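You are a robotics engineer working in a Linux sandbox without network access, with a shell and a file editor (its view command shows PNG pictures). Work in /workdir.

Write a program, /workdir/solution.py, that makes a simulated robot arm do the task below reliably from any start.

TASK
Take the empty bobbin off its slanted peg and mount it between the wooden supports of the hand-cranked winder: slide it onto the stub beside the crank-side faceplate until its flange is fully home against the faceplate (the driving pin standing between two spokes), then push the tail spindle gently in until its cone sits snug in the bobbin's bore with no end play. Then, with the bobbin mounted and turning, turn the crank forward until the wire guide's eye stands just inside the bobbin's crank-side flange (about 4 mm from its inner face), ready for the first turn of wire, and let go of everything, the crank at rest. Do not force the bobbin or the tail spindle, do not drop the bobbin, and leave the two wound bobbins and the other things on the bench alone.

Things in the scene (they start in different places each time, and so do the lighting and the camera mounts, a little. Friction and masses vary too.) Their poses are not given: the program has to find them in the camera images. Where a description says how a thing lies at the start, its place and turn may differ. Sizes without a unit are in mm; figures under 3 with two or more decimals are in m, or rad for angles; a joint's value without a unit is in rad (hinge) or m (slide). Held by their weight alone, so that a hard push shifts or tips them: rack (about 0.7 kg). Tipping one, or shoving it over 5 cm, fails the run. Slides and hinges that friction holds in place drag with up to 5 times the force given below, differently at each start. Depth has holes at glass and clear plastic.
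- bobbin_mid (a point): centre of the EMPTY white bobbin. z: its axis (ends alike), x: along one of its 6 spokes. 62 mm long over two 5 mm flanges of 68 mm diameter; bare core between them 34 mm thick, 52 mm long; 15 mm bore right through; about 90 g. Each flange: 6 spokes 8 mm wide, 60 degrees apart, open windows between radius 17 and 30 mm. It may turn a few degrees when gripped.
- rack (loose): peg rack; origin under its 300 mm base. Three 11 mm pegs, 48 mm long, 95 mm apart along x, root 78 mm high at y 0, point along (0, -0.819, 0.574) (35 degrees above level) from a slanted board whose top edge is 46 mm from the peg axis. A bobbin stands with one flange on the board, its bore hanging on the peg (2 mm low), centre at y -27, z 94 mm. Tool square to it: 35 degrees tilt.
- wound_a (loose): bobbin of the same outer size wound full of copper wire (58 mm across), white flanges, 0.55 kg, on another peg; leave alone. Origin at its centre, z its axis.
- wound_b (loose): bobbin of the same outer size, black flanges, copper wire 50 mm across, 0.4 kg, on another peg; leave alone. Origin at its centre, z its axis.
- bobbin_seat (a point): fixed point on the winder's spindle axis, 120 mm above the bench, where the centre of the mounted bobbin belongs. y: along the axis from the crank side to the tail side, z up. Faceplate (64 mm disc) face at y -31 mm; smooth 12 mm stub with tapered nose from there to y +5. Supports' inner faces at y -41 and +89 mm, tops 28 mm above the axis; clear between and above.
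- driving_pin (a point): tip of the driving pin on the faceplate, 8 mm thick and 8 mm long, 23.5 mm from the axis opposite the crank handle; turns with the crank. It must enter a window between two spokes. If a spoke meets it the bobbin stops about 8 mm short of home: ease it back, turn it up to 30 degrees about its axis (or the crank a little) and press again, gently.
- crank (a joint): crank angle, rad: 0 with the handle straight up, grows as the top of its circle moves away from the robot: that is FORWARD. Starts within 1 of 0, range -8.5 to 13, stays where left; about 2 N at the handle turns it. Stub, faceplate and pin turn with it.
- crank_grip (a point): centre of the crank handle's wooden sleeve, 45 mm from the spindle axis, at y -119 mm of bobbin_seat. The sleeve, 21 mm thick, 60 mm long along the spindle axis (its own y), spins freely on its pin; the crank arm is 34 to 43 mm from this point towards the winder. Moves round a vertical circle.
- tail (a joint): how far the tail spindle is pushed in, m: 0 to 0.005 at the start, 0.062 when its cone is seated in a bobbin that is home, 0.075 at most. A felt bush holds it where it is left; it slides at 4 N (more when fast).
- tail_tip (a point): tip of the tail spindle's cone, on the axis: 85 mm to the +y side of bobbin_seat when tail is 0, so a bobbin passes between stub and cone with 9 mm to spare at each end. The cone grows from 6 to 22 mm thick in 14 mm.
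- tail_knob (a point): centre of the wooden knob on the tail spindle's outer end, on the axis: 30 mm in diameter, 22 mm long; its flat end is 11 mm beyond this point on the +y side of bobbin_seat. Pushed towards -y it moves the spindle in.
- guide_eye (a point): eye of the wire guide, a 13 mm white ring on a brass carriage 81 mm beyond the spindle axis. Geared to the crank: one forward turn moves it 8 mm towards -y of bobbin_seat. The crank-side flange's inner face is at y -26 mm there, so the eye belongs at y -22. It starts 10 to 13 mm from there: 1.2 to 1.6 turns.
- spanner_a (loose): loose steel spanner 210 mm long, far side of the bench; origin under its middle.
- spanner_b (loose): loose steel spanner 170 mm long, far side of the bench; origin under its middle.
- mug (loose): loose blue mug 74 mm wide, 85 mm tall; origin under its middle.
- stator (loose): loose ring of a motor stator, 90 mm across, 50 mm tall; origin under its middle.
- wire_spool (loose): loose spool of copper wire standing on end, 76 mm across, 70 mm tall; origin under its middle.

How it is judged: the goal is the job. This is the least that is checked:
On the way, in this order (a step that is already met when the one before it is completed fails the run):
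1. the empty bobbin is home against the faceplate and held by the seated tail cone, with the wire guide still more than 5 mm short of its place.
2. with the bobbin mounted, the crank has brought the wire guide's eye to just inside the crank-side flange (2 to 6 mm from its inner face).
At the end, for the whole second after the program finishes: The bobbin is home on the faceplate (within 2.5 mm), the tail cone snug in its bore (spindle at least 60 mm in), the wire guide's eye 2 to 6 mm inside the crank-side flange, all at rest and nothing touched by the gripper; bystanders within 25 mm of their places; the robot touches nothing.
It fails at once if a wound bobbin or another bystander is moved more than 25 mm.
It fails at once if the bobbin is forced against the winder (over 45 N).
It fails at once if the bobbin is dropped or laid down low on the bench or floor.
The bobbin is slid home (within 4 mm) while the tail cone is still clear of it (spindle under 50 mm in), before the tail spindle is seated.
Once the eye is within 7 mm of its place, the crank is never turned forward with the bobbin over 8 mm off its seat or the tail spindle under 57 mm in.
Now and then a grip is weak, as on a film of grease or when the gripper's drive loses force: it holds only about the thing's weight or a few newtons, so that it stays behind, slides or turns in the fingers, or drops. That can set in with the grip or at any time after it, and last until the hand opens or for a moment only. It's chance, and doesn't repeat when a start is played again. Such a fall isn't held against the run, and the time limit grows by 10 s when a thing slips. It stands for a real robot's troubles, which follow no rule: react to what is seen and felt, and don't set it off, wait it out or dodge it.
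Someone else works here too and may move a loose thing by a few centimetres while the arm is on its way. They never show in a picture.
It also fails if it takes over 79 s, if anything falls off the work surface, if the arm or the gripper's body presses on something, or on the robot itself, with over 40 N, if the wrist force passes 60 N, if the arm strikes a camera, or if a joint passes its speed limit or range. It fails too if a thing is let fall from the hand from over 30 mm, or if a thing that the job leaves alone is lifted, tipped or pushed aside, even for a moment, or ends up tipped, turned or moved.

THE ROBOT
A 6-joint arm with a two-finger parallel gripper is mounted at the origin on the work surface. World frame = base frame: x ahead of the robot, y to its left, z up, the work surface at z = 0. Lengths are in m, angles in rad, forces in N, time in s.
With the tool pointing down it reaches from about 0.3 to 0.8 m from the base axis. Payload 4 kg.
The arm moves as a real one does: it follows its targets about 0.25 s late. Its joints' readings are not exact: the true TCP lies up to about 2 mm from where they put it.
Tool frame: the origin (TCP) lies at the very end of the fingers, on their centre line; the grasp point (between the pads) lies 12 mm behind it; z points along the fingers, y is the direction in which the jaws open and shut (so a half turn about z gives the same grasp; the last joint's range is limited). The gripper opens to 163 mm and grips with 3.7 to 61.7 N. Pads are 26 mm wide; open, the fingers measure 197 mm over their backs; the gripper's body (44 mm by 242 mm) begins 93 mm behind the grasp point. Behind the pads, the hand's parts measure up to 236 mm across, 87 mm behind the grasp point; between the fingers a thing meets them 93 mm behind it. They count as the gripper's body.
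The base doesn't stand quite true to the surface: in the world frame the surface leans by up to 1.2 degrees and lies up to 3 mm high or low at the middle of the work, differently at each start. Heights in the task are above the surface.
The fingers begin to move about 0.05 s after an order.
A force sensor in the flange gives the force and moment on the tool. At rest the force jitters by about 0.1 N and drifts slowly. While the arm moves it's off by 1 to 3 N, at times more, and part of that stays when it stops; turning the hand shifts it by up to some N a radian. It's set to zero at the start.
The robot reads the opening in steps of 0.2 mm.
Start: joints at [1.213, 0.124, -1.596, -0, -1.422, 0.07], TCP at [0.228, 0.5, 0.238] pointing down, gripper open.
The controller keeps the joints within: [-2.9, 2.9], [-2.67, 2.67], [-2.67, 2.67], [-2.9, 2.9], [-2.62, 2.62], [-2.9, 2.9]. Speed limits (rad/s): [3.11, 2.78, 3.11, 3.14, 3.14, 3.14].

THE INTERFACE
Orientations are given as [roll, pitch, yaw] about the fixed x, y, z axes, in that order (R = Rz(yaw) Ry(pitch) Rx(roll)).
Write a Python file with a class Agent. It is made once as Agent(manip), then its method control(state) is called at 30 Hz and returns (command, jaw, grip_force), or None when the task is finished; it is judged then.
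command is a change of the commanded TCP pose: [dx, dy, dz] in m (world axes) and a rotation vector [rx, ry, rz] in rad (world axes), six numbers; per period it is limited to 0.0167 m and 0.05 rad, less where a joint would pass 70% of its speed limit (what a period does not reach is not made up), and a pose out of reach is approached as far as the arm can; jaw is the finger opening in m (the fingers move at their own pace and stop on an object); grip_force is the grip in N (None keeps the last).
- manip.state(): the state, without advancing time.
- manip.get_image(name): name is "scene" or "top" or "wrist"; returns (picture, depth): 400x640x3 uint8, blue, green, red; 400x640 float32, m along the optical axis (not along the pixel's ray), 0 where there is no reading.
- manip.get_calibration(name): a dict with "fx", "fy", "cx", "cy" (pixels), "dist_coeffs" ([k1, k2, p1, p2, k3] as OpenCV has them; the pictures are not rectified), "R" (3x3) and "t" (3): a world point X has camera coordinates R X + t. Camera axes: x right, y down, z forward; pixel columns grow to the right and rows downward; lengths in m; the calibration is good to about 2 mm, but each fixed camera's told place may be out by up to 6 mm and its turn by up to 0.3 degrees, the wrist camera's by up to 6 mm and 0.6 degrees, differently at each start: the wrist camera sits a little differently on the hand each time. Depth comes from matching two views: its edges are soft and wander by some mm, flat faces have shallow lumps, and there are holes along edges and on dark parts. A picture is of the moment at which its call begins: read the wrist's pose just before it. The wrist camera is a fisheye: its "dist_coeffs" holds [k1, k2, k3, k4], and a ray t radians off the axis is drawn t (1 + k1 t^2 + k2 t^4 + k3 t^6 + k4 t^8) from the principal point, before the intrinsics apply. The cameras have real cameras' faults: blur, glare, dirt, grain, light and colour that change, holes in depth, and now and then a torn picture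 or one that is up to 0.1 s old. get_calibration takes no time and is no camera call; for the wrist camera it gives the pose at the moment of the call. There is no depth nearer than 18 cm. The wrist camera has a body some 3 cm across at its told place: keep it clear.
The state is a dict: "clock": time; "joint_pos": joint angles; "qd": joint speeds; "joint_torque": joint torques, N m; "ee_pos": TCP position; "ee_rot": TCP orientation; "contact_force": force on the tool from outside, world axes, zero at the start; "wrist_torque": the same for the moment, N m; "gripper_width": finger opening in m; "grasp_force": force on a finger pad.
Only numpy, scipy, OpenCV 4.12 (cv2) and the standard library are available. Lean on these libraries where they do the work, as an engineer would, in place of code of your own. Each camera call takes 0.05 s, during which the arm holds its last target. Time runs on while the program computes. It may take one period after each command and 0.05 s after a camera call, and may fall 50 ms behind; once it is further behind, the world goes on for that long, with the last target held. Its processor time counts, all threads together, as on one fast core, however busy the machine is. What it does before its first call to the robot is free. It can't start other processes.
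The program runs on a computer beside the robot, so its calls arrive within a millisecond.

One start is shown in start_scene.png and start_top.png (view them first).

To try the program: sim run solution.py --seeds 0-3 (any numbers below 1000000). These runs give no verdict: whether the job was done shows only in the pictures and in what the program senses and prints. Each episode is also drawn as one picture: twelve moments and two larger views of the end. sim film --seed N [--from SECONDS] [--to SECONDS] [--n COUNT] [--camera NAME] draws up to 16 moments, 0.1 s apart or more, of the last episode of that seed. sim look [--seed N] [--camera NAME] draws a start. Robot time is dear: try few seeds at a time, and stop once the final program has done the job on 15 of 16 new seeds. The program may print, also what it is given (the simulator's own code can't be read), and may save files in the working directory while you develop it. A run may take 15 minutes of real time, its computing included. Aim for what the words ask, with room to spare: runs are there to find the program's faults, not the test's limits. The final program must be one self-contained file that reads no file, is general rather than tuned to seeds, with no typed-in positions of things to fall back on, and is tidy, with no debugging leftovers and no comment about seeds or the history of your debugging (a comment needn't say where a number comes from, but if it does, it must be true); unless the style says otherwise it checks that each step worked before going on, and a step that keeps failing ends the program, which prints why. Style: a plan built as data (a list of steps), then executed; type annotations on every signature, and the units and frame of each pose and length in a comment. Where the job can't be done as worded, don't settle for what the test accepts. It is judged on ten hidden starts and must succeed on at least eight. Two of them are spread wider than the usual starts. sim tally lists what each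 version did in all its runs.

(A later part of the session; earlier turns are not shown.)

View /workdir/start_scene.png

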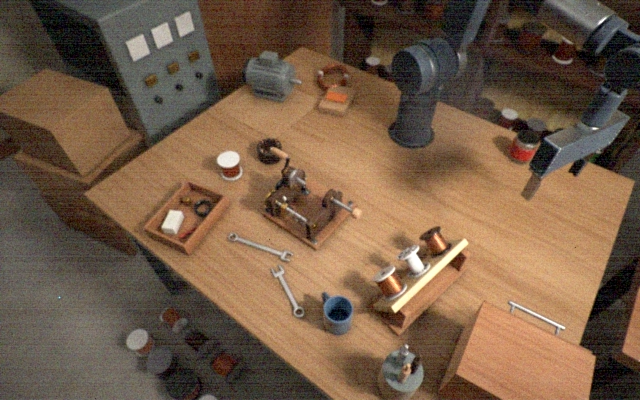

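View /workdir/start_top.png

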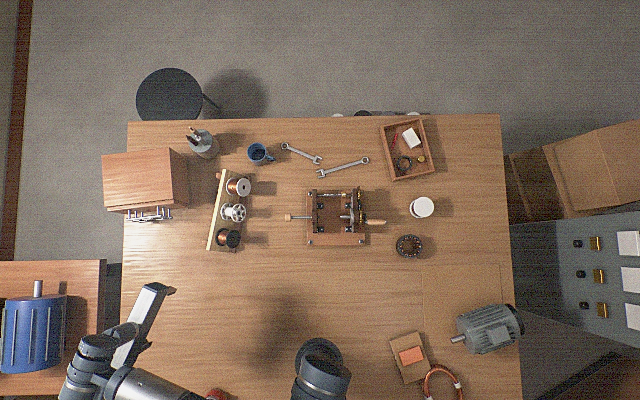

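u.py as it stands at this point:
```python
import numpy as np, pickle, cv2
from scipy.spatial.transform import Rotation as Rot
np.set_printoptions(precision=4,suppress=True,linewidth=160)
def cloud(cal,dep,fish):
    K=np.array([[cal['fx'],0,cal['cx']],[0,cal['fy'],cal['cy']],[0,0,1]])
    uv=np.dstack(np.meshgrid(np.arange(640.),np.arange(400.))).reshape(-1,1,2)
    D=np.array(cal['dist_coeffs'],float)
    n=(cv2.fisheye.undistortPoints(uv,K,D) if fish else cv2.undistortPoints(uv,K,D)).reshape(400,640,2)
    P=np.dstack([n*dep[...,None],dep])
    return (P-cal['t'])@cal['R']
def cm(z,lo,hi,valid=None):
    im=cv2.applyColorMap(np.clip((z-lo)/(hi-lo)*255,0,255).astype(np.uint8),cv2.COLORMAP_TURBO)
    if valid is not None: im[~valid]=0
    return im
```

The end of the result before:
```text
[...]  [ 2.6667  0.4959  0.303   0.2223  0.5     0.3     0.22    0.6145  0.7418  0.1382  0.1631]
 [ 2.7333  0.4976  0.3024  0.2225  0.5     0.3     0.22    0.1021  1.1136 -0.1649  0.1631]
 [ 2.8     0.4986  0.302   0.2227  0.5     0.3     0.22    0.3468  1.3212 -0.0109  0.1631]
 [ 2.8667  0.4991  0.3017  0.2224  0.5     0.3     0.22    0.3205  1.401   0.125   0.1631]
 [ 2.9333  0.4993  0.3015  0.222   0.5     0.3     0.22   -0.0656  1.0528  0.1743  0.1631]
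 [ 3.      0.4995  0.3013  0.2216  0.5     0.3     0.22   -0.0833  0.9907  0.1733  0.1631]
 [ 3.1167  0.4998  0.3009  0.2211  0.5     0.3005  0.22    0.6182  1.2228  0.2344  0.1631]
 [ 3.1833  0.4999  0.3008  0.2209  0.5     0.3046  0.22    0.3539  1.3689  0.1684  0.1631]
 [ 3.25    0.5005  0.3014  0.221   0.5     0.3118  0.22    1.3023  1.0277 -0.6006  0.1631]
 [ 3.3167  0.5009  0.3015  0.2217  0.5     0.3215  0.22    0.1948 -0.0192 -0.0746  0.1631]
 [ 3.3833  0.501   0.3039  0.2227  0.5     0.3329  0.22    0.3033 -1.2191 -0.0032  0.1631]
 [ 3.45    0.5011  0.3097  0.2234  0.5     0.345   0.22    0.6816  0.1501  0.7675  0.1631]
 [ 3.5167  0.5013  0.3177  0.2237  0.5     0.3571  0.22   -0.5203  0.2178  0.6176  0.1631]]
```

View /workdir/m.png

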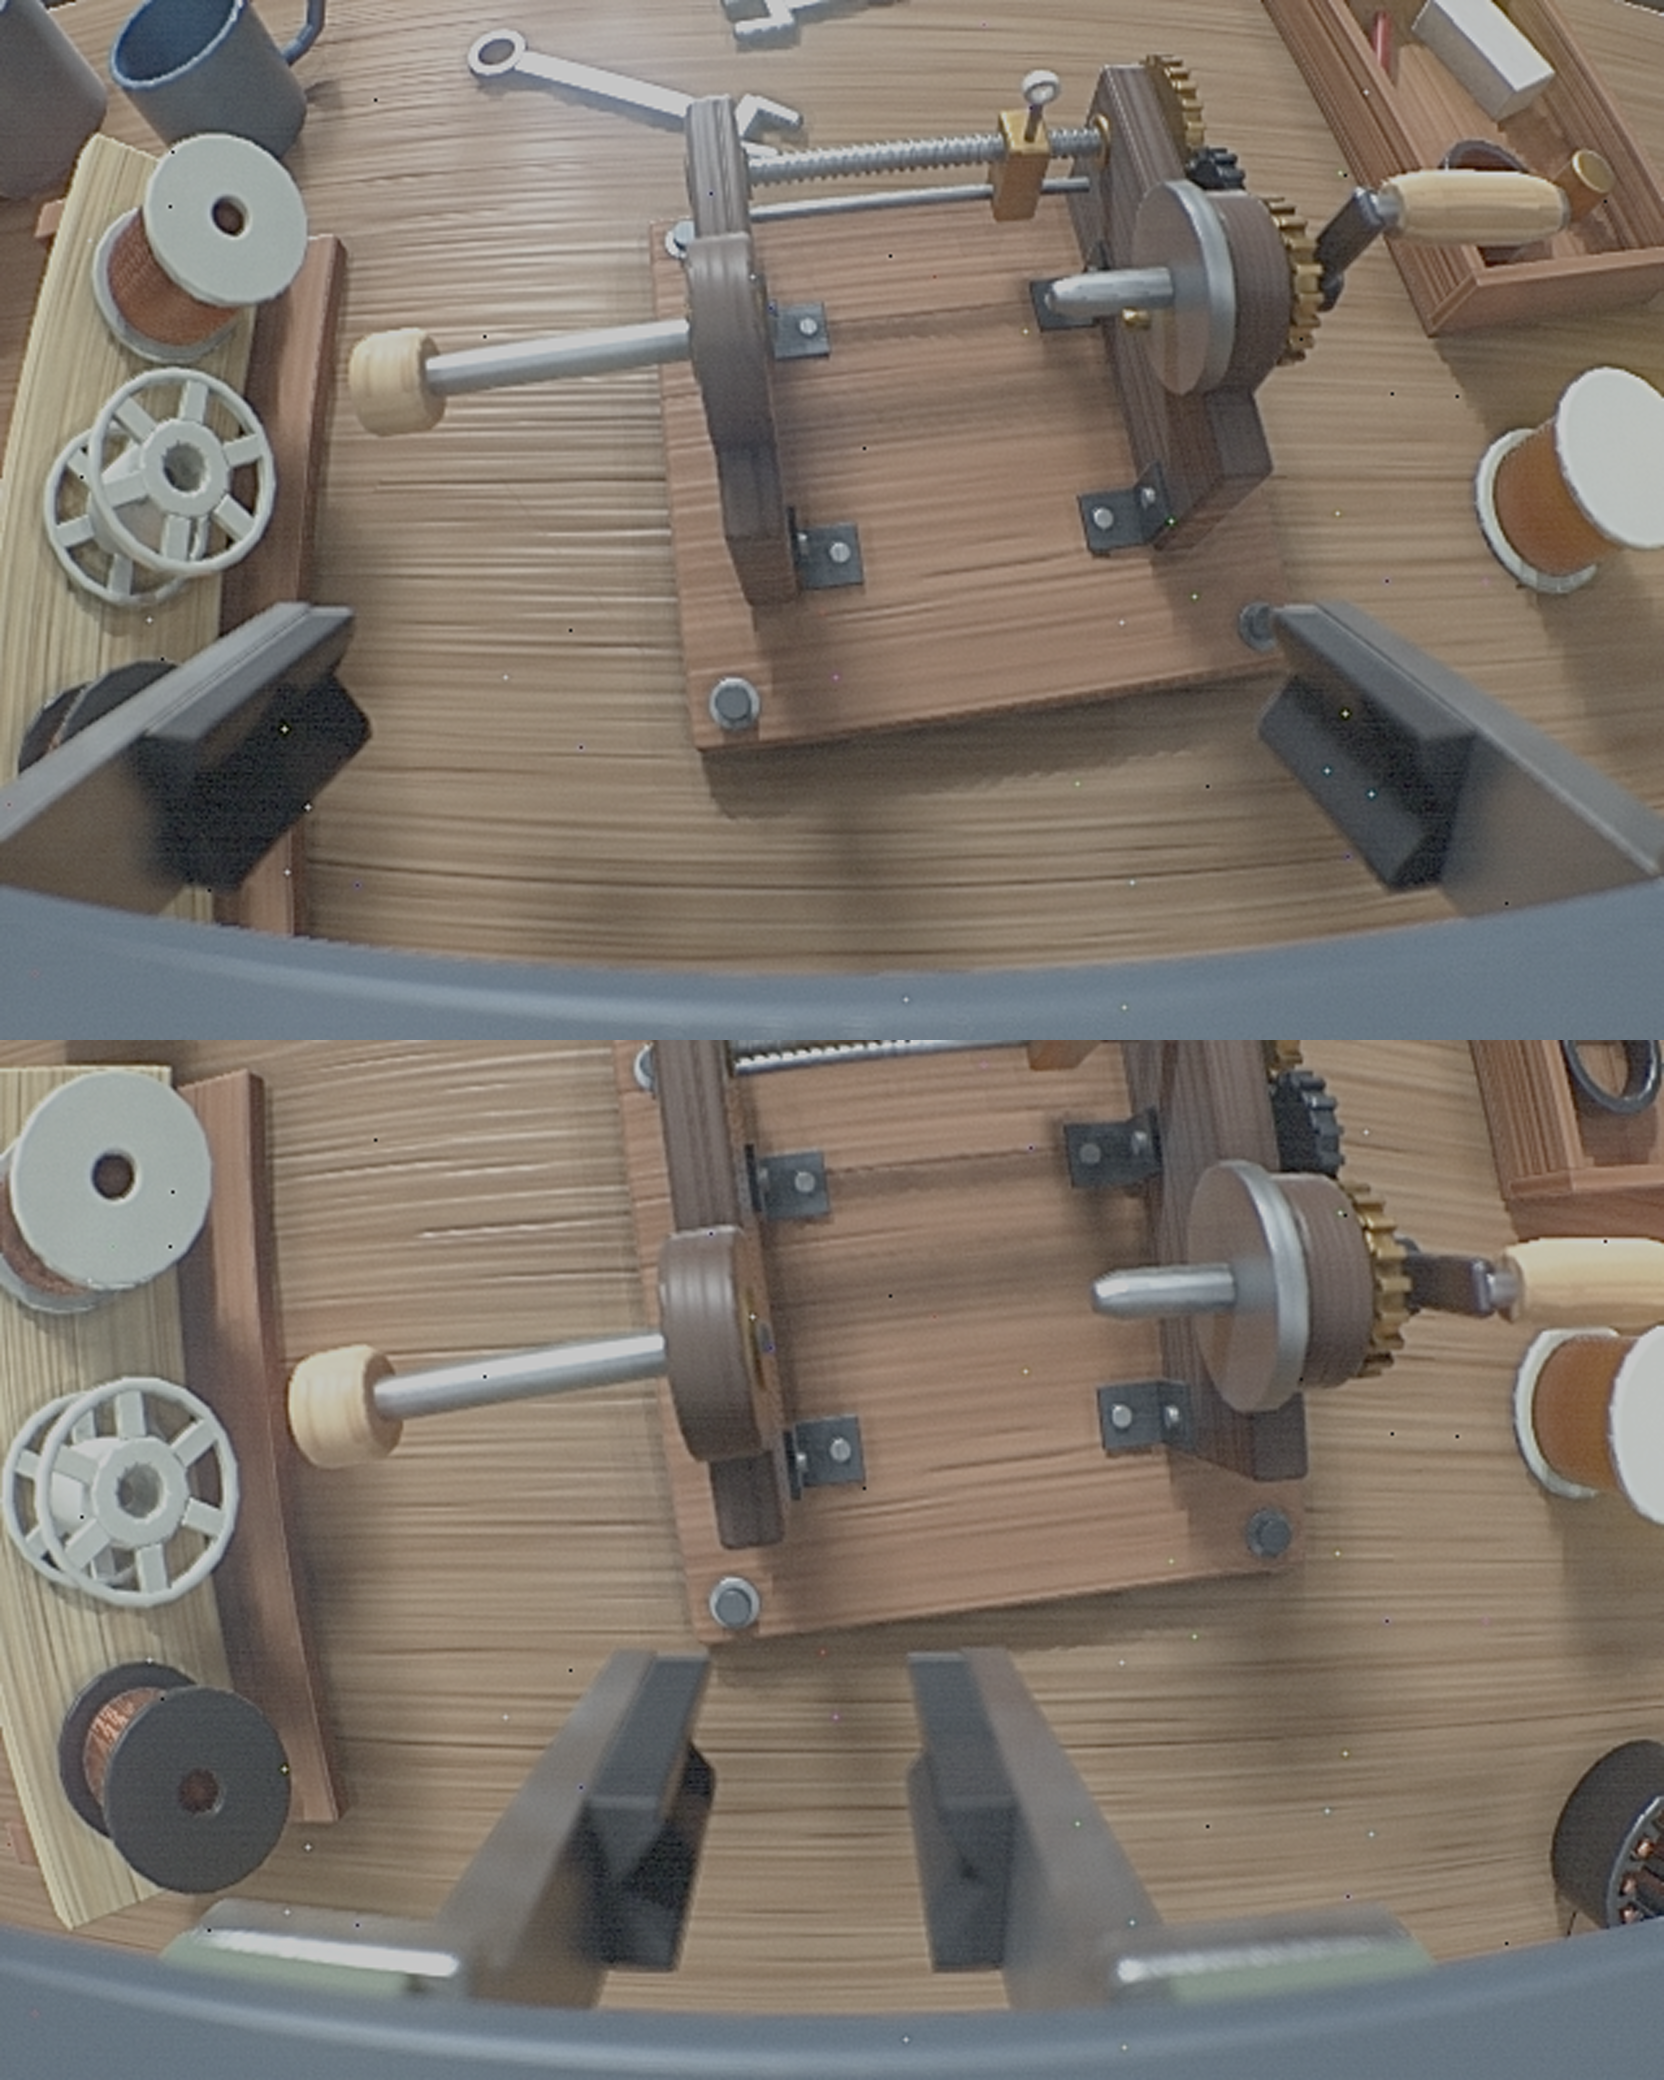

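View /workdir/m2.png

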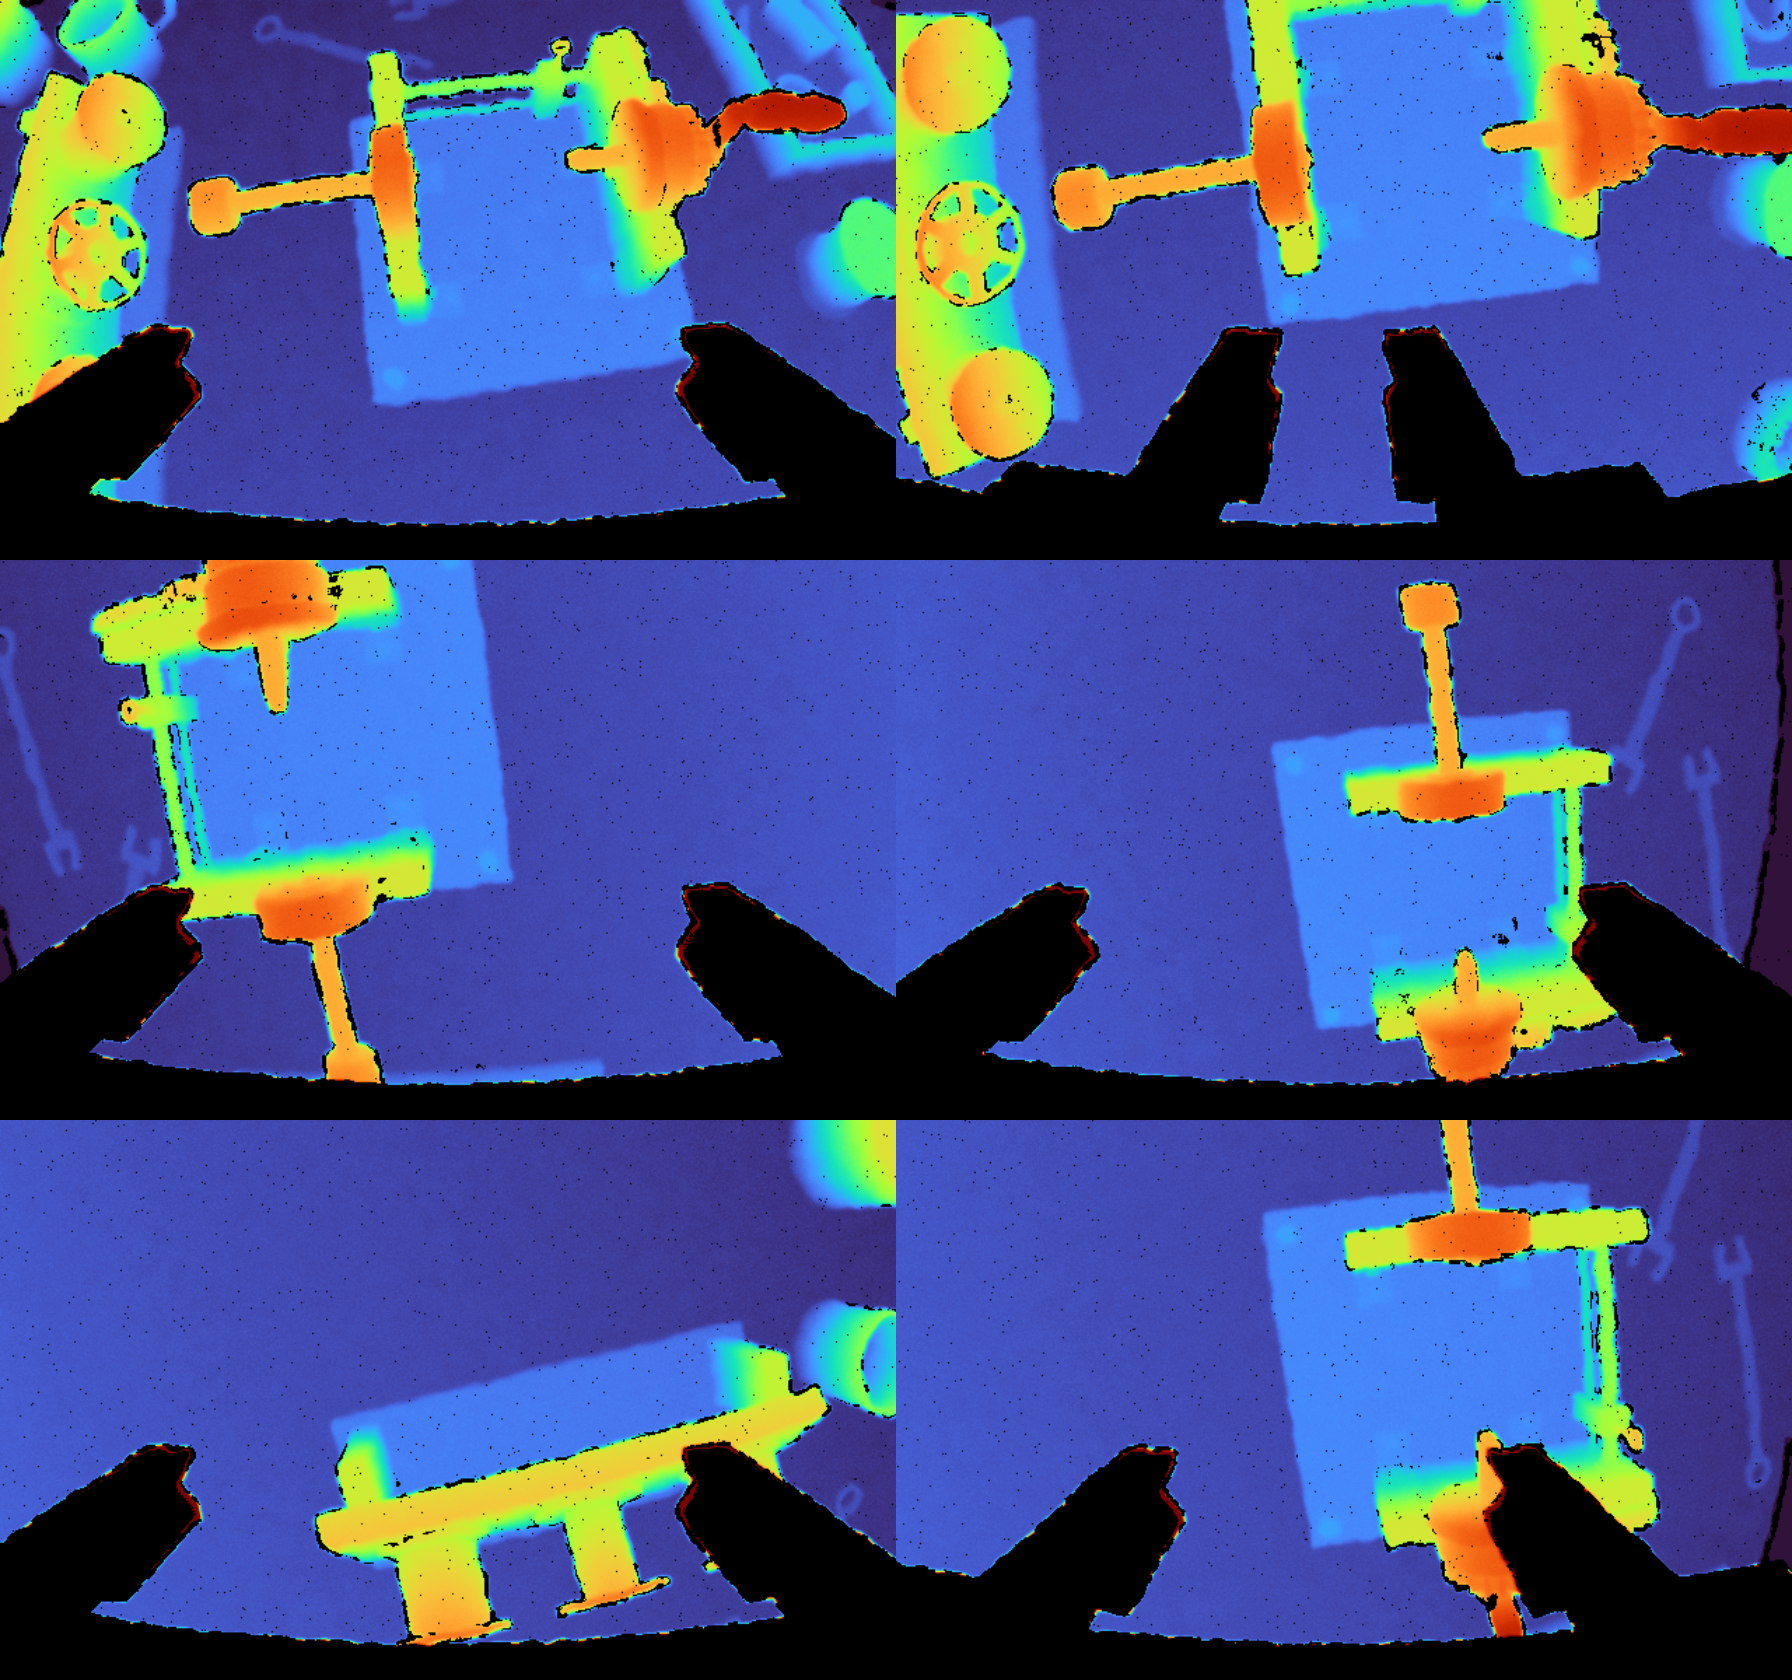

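```bash
cd /workdir; cat >> u.py <<'E'
def good(dep,thr=.004):
    k=np.ones((5,5),np.uint8)
    return (cv2.erode(dep,k)>0)&(cv2.dilate(dep,k)-cv2.erode(dep,k)<thr*4)
def ortho(P,C,a,b,ra,rb,order,s=3):
    im=np.full((int((rb[1]-rb[0])*s),int((ra[1]-ra[0])*s),3),255,np.uint8)
    for x in range(-300,300,10):
        c=(120,120,255) if x%50==0 else (220,220,220)
        cv2.line(im,(int((x-ra[0])*s),0),(int((x-ra[0])*s),9999),c);cv2.line(im,(0,int((rb[1]-x)*s)),(9999,int((rb[1]-x)*s)),c)
    i=np.argsort(order);P=P[i]*1000;C=C[i]
    u=((P[:,a]-ra[0])*s).astype(int);v=((rb[1]-P[:,b])*s).astype(int)
    m=(u>=0)&(v>=0)&(u<im.shape[1])&(v<im.shape[0]);im[v[m],u[m]]=C[m]
    for x in range(-300,300,50):
        cv2.putText(im,str(x),(int((x-ra[0])*s),12),0,.45,(0,0,0));cv2.putText(im,str(x),(0,int((rb[1]-x)*s)),0,.45,(0,0,0))
    return im
E
cat > t1.py <<'E'
from u import *
from scipy.optimize import least_squares
d=pickle.load(open('data/b0.pkl','rb'));v=d['v']
def box(P,lo,hi):
    q=np.maximum(np.array(lo)-P,P-np.array(hi));return np.linalg.norm(np.maximum(q,0),axis=1)+np.minimum(q.max(1),0)
def cyl(P,x,z,r,y0,y1):
    a=np.hypot(P[:,0]-x,P[:,2]-z)-r;b=np.maximum(y0-P[:,1],P[:,1]-y1)
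    return np.hypot(np.maximum(a,0),np.maximum(b,0))+np.minimum(np.maximum(a,b),0)
D0=dict(bz=-102,bx0=-90,bx1=95,by0=-75,by1=120,sx0=-45,sx1=95,sz=-15,ty=107,cy=-59,R=28,fr=32,fy=-39,sr=6,tr=6,ky=175,kr=15,hx=0,hz=45,hr=10.5,lx=80,lz=-35,lr=5,bench=-120,ti=89,ci=-41)
def sdf(P,D):
    return np.min([P[:,2]-D['bench'],box(P,(D['bx0'],D['by0'],-130),(D['bx1'],D['by1'],D['bz'])),
     box(P,(D['sx0'],D['ti'],-130),(D['sx1'],D['ty'],D['sz'])),box(P,(D['sx0'],D['cy'],-130),(D['sx1'],D['ci'],D['sz'])),
     cyl(P,0,0,D['R'],D['ti'],D['ty']),cyl(P,0,0,D['R'],D['cy'],D['ci']),cyl(P,0,0,D['fr'],D['fy'],-31),cyl(P,0,0,D['sr'],-31,2),cyl(P,0,0,D['tr'],95,D['ky']),cyl(P,0,0,D['kr'],D['ky'],D['ky']+22),
     cyl(P,D['hx'],D['hz'],D['hr'],-149,-89),cyl(P,D['lx'],D['lz'],D['lr'],-45,95)],axis=0)
V=[]
for i in range(3,11):
    c,im,dep,st=v[i];P=cloud(c,dep,1);m=good(dep)&(np.hypot(P[...,0]-.6,P[...,1]+.0)<.21)
    Pc=P[m]@c['R'].T+c['t'];w=np.where(P[m][:,2]>.05,1,.08);s=np.random.rand(len(w))<w*.15
    V.append((c,Pc,im[m],s))
def tr(x,k,all=False):
    c,Pc,_,s=V[k];Q=Pc if all else Pc[s]
    Q=Rot.from_rotvec(x[9:12]/1000).apply(Q*(1+x[12]/1000))+x[6:9]/1000
    return Rot.from_rotvec(x[3:6]/1000).inv().apply((Q-c['t'])@c['R']-x[:3]/1000)
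keys=list(D0)
def res(x):
    D=dict(D0);D.update(zip(keys,x[13:]))
    return np.concatenate([sdf(np.vstack([tr(x,k) for k in range(len(V))])*1000,D),x[6:9]*.1,(x[13:]-np.array([D0[k] for k in keys])[:len(x)-13])*.02])
x=np.r_[600,-35,120,0,0,160,np.zeros(7)]
x[:6]=least_squares(lambda y:res(np.r_[y,x[6:]]),x[:6],loss='soft_l1',f_scale=3,max_nfev=30).x;print(x)
x=np.r_[x,list(D0.values())]
for f in (3,1):
    x=least_squares(res,x,loss='cauchy',f_scale=f,max_nfev=25).x;print(x[:13],{k:round(float(a),1) for k,a in zip(keys,x[13:])},np.median(abs(res(x))))
P=np.vstack([tr(x,k,1) for k in range(len(V))]);C=np.vstack([a[2] for a in V])
a=ortho(P,C,1,0,(-170,220),(-110,120),P[:,2],4);m=P[:,2]>-.115
b=ortho(P[m],C[m],1,2,(-170,220),(-125,65),-P[m,0],4);c=ortho(P[m],C[m],0,2,(-170,220),(-125,65),P[m,1],4)
cv2.imwrite('m.png',np.vstack([a,b,c]))
D=dict(zip(keys,x[13:]))
for k in range(len(V)):
    Q=tr(x,k)*1000; f=lambda t:sdf(Q+t,D)
    print(k,least_squares(f,np.zeros(3),loss='cauchy').x)
E
time python3 t1.py
```

View /workdir/m.png

```text
[ 619.6887 -101.7298  122.3525    2.3061   21.4588  107.0002    0.        0.        0.        0.        0.        0.        0.    ]
[ 623.7754 -101.8964  118.2006   -1.5543   15.3723  127.3611    3.4207   -2.9306    2.6551    2.3943    0.4717    3.9128   -3.347 ] {'bz': -97.2, 'bx0': -101.7, 'bx1': 107.7, 'by0': -89.1, 'by1': 129.7, 'sx0': -54.7, 'sx1': 100.3, 'sz': -15.8, 'ty': 106.2, 'cy': -63.4, 'R': 29.4, 'fr': 33.2, 'fy': -39.7, 'sr': 7.7, 'tr': 7.9, 'ky': 185.4, 'kr': 16.6, 'hx': -4.1, 'hz': 46.2, 'hr': 10.4, 'lx': 91.2, 'lz': -47.9, 'lr': 17.8, 'bench': -117.1, 'ti': 88.0, 'ci': -41.0} 0.6251691377217239
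[ 623.5706 -102.5045  120.0015   -1.2833   15.8636  127.1857    3.3808   -2.9785    1.5107    2.2712    0.3856    4.1602    0.8438] {'bz': -99.5, 'bx0': -101.6, 'bx1': 107.2, 'by0': -89.1, 'by1': 130.3, 'sx0': -54.3, 'sx1': 101.3, 'sz': -17.7, 'ty': 106.7, 'cy': -62.8, 'R': 27.8, 'fr': 31.7, 'fy': -39.4, 'sr': 6.0, 'tr': 6.1, 'ky': 185.5, 'kr': 14.8, 'hx': -4.1, 'hz': 46.3, 'hr': 8.9, 'lx': 91.0, 'lz': -50.2, 'lr': 17.0, 'bench': -119.5, 'ti': 88.7, 'ci': -41.0} 0.5924939034387036
0 [ 0.0318  0.0344 -0.0904]
1 [ 0.0613 -0.0319  0.0288]
2 [0.2018 0.1394 0.1258]
3 [-0.3978 -0.0385 -0.15  ]
4 [ 0.3311 -0.0243  0.2091]
5 [-0.1814  0.0313 -0.2024]
6 [-0.0104  0.0314 -0.0075]
7 [0.018  0.0148 0.0386]

real	0m43.307s
user	1m18.514s
sys	0m0.739s
```

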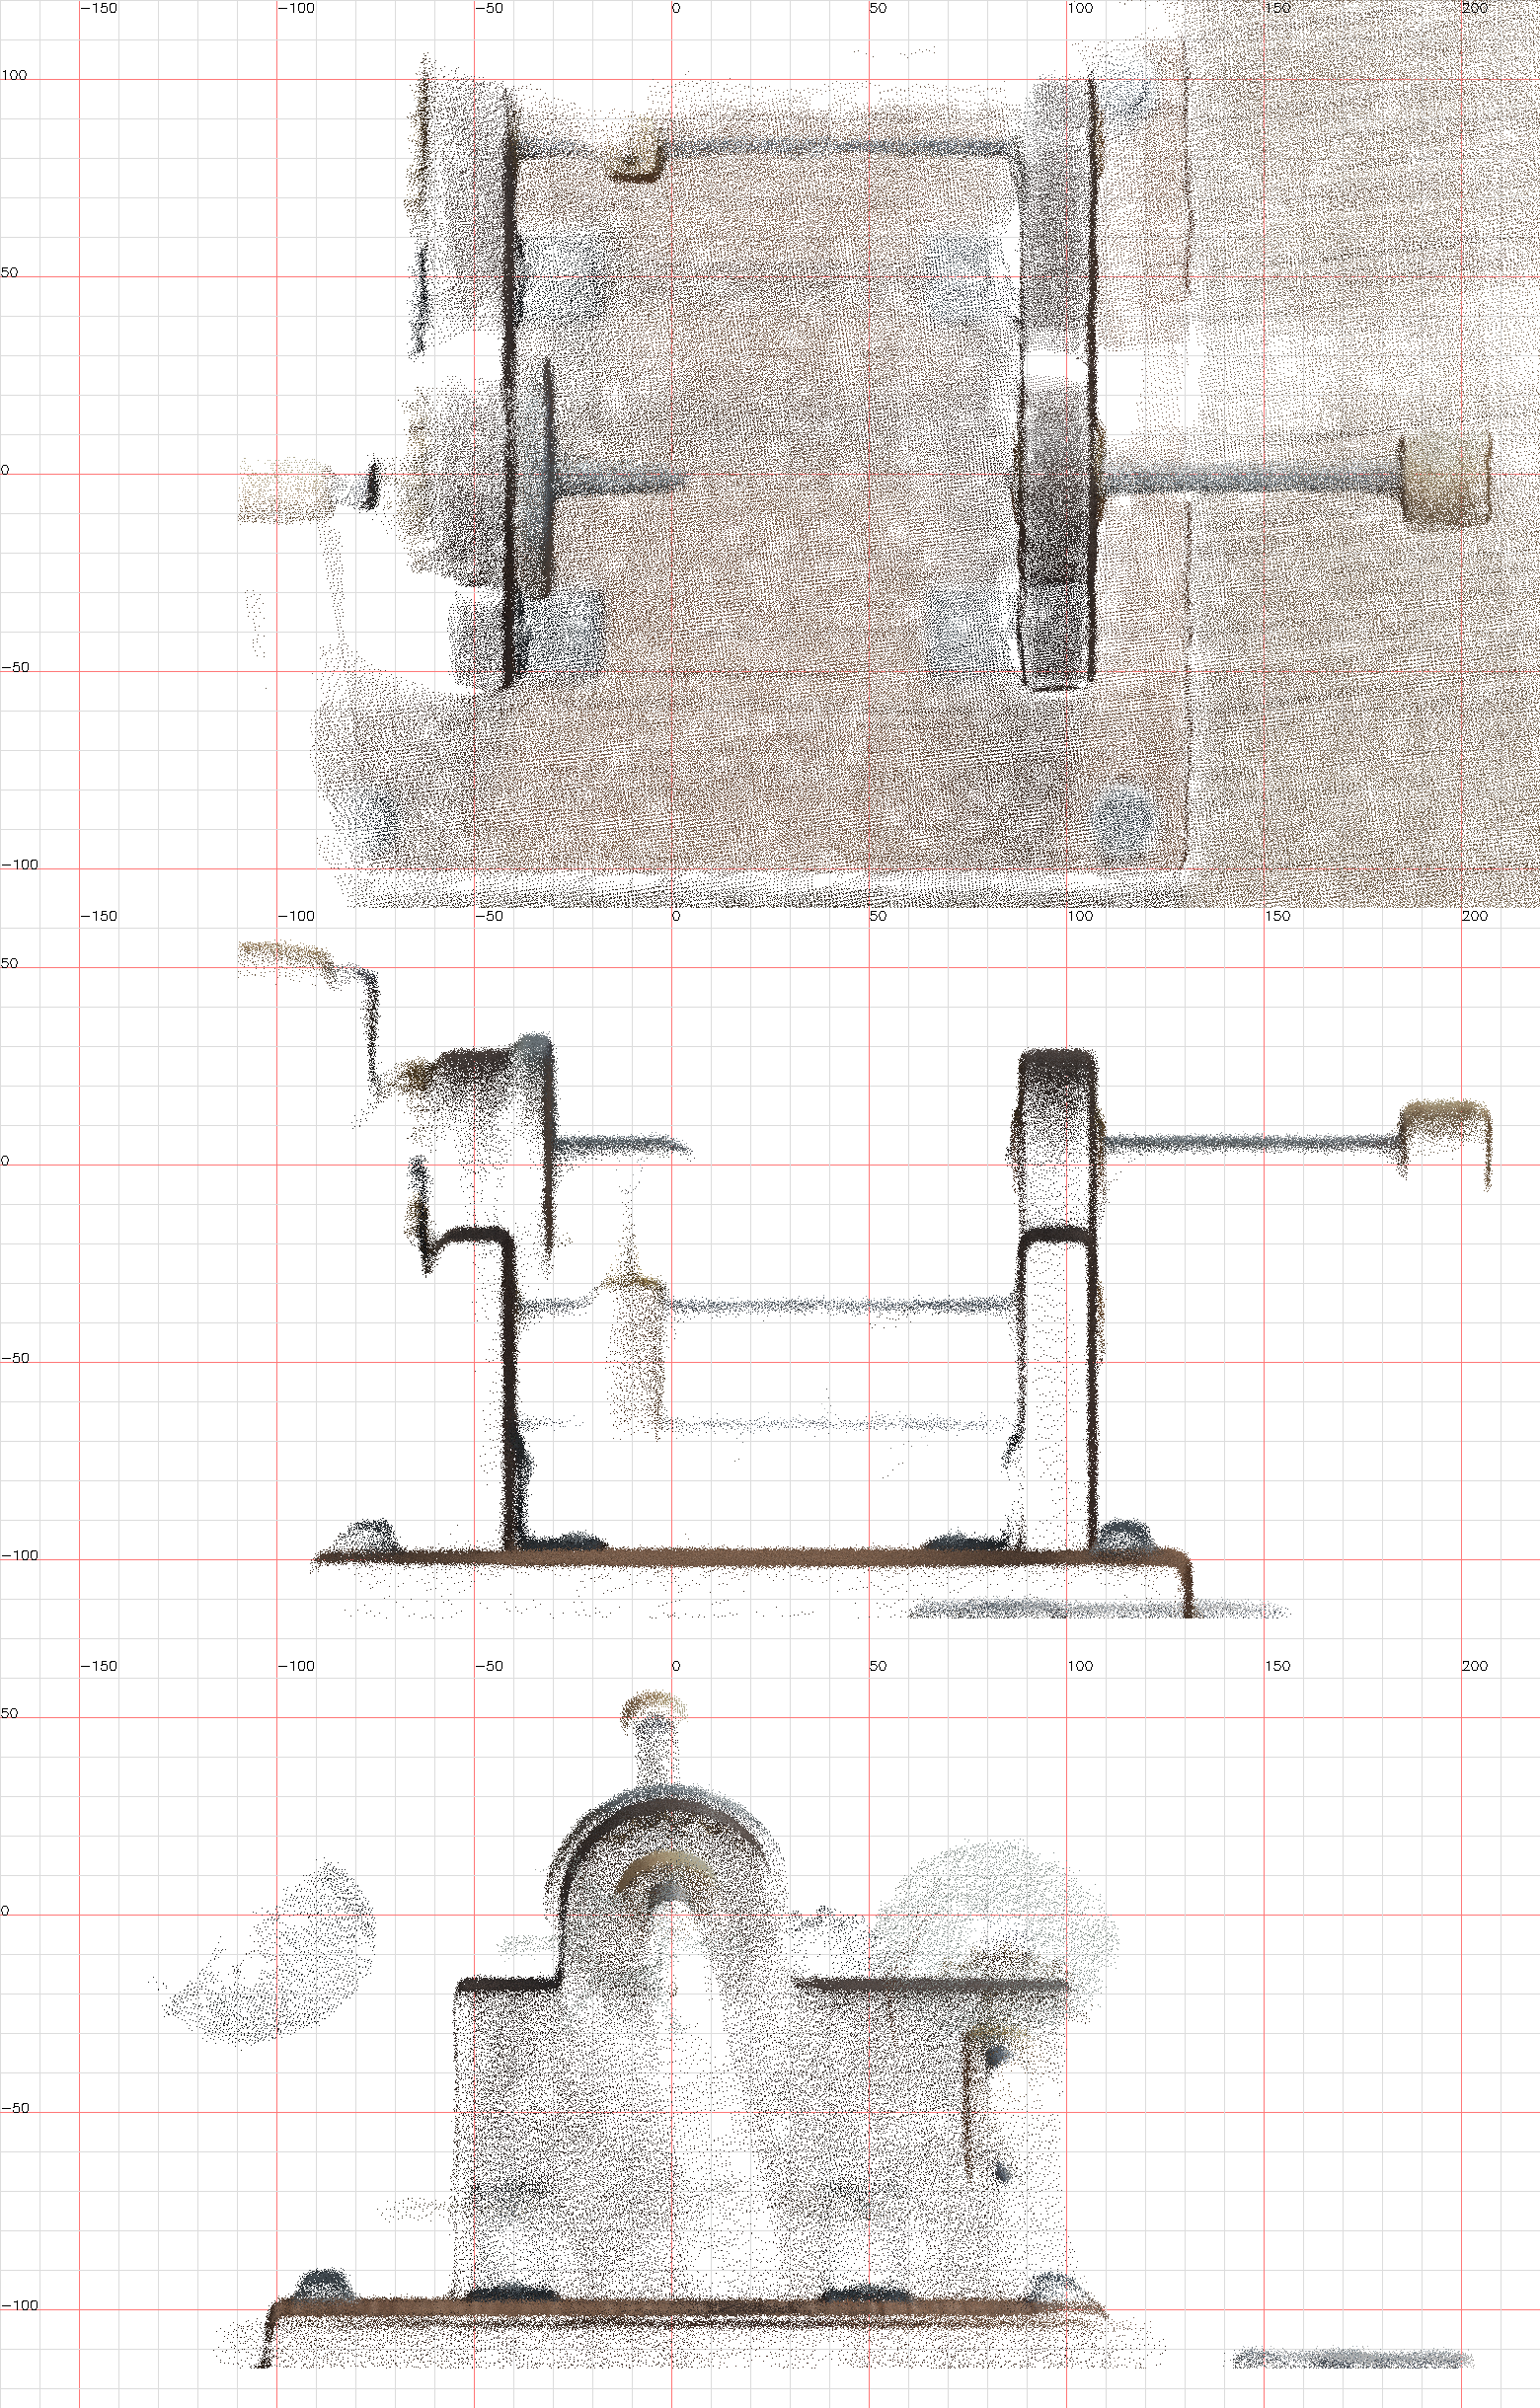

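```bash
cd /workdir; cat > t2.py <<'E'
from u import *
from scipy.optimize import least_squares
d=pickle.load(open('data/b0.pkl','rb'));v=d['v']
exec(open('t1.py').read().split("D0=")[0].split("v=d['v']")[1])
Ps=[];Cs=[]
for i in (0,1,2,8,9,7):
    c,im,dep,st=v[i];P=cloud(c,dep,1);m=good(dep)
    Q=P[m]@c['R'].T+c['t'];Q=Rot.from_rotvec([.0023,.0004,.0042]).apply(Q)+[.0034,-.003,.0015];Q=(Q-c['t'])@c['R']
    k=(abs(Q[:,0]-.56)<.18)&(abs(Q[:,1]-.27)<.13)
    Ps.append(Q[k]);Cs.append(im[m][k])
P=np.vstack(Ps);C=np.vstack(Cs)
S=P[np.random.rand(len(P))<np.where(P[:,2]>.03,.15,.01)]
a=np.array([0,-.819,.574]);up=np.array([0,.574,.819]);B=np.array([[1,0,0],a,up])
def sdf(P,D):
    Q=(P-[0,0,78])@B.T
    return np.min([P[:,2],box(Q,(-D[0],-D[1],-D[2]),(D[0],0,46)),box(P,(-150,D[3],-5),(150,D[4],D[5])),
      *[cyl(Q,x,-2,17,0,62) for x in (0,)],*[cyl(Q,x,-2,34,57,62) for x in (-95,0,95)],*[cyl(Q,x,-2,34,0,5) for x in (-95,0,95)],cyl(Q,95,-2,29,0,62),cyl(Q,-95,-2,25,0,62)],axis=0)
def T(x,P): return Rot.from_rotvec(x[3:6]/1000).inv().apply(P*1000-x[:3])
x=np.r_[560,265,0,0,15,0,150,14,50,-70,70,14]
for f in(10,3,1):
  x=least_squares(lambda x:sdf(T(x,S),x[6:]),x,loss='cauchy',f_scale=f,max_nfev=40).x;print(x)
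P=T(x,P)/1000
a=ortho(P,C,0,1,(-200,200),(-110,120),P[:,2],3);m=P[:,2]>.003
b=ortho(P[m],C[m],1,2,(-200,200),(-10,160),-P[m,0],3);c=ortho(P[m],C[m],0,2,(-200,200),(-10,160),P[m,1],3)
cv2.imwrite('m.png',np.vstack([a,b,c]))
E
time python3 t2.py
```

View /workdir/m.png

```text
[ 5.6178e+02  2.2724e+02  1.4068e+01 -8.8844e+01  1.7970e+01  4.7117e+01 -8.2822e+09 -1.0201e+10 -1.0826e+02 -2.0773e+01  9.1127e+01  8.6214e+01]
[ 5.6130e+02  2.2558e+02  1.3718e+01 -8.8875e+01  1.3439e+01  4.5922e+01 -8.2822e+09 -1.0201e+10 -1.0826e+02 -1.8195e+01  4.2534e+01  8.7996e+01]
[ 5.7217e+02  2.2097e+02  9.2604e-01  1.5481e+00  1.6107e+01  6.4714e+01  4.4593e+14  2.6988e+14 -1.6552e+14  1.8046e+01  6.3128e+01  1.1025e+02]

real	0m11.652s
user	0m36.941s
sys	0m0.487s
```

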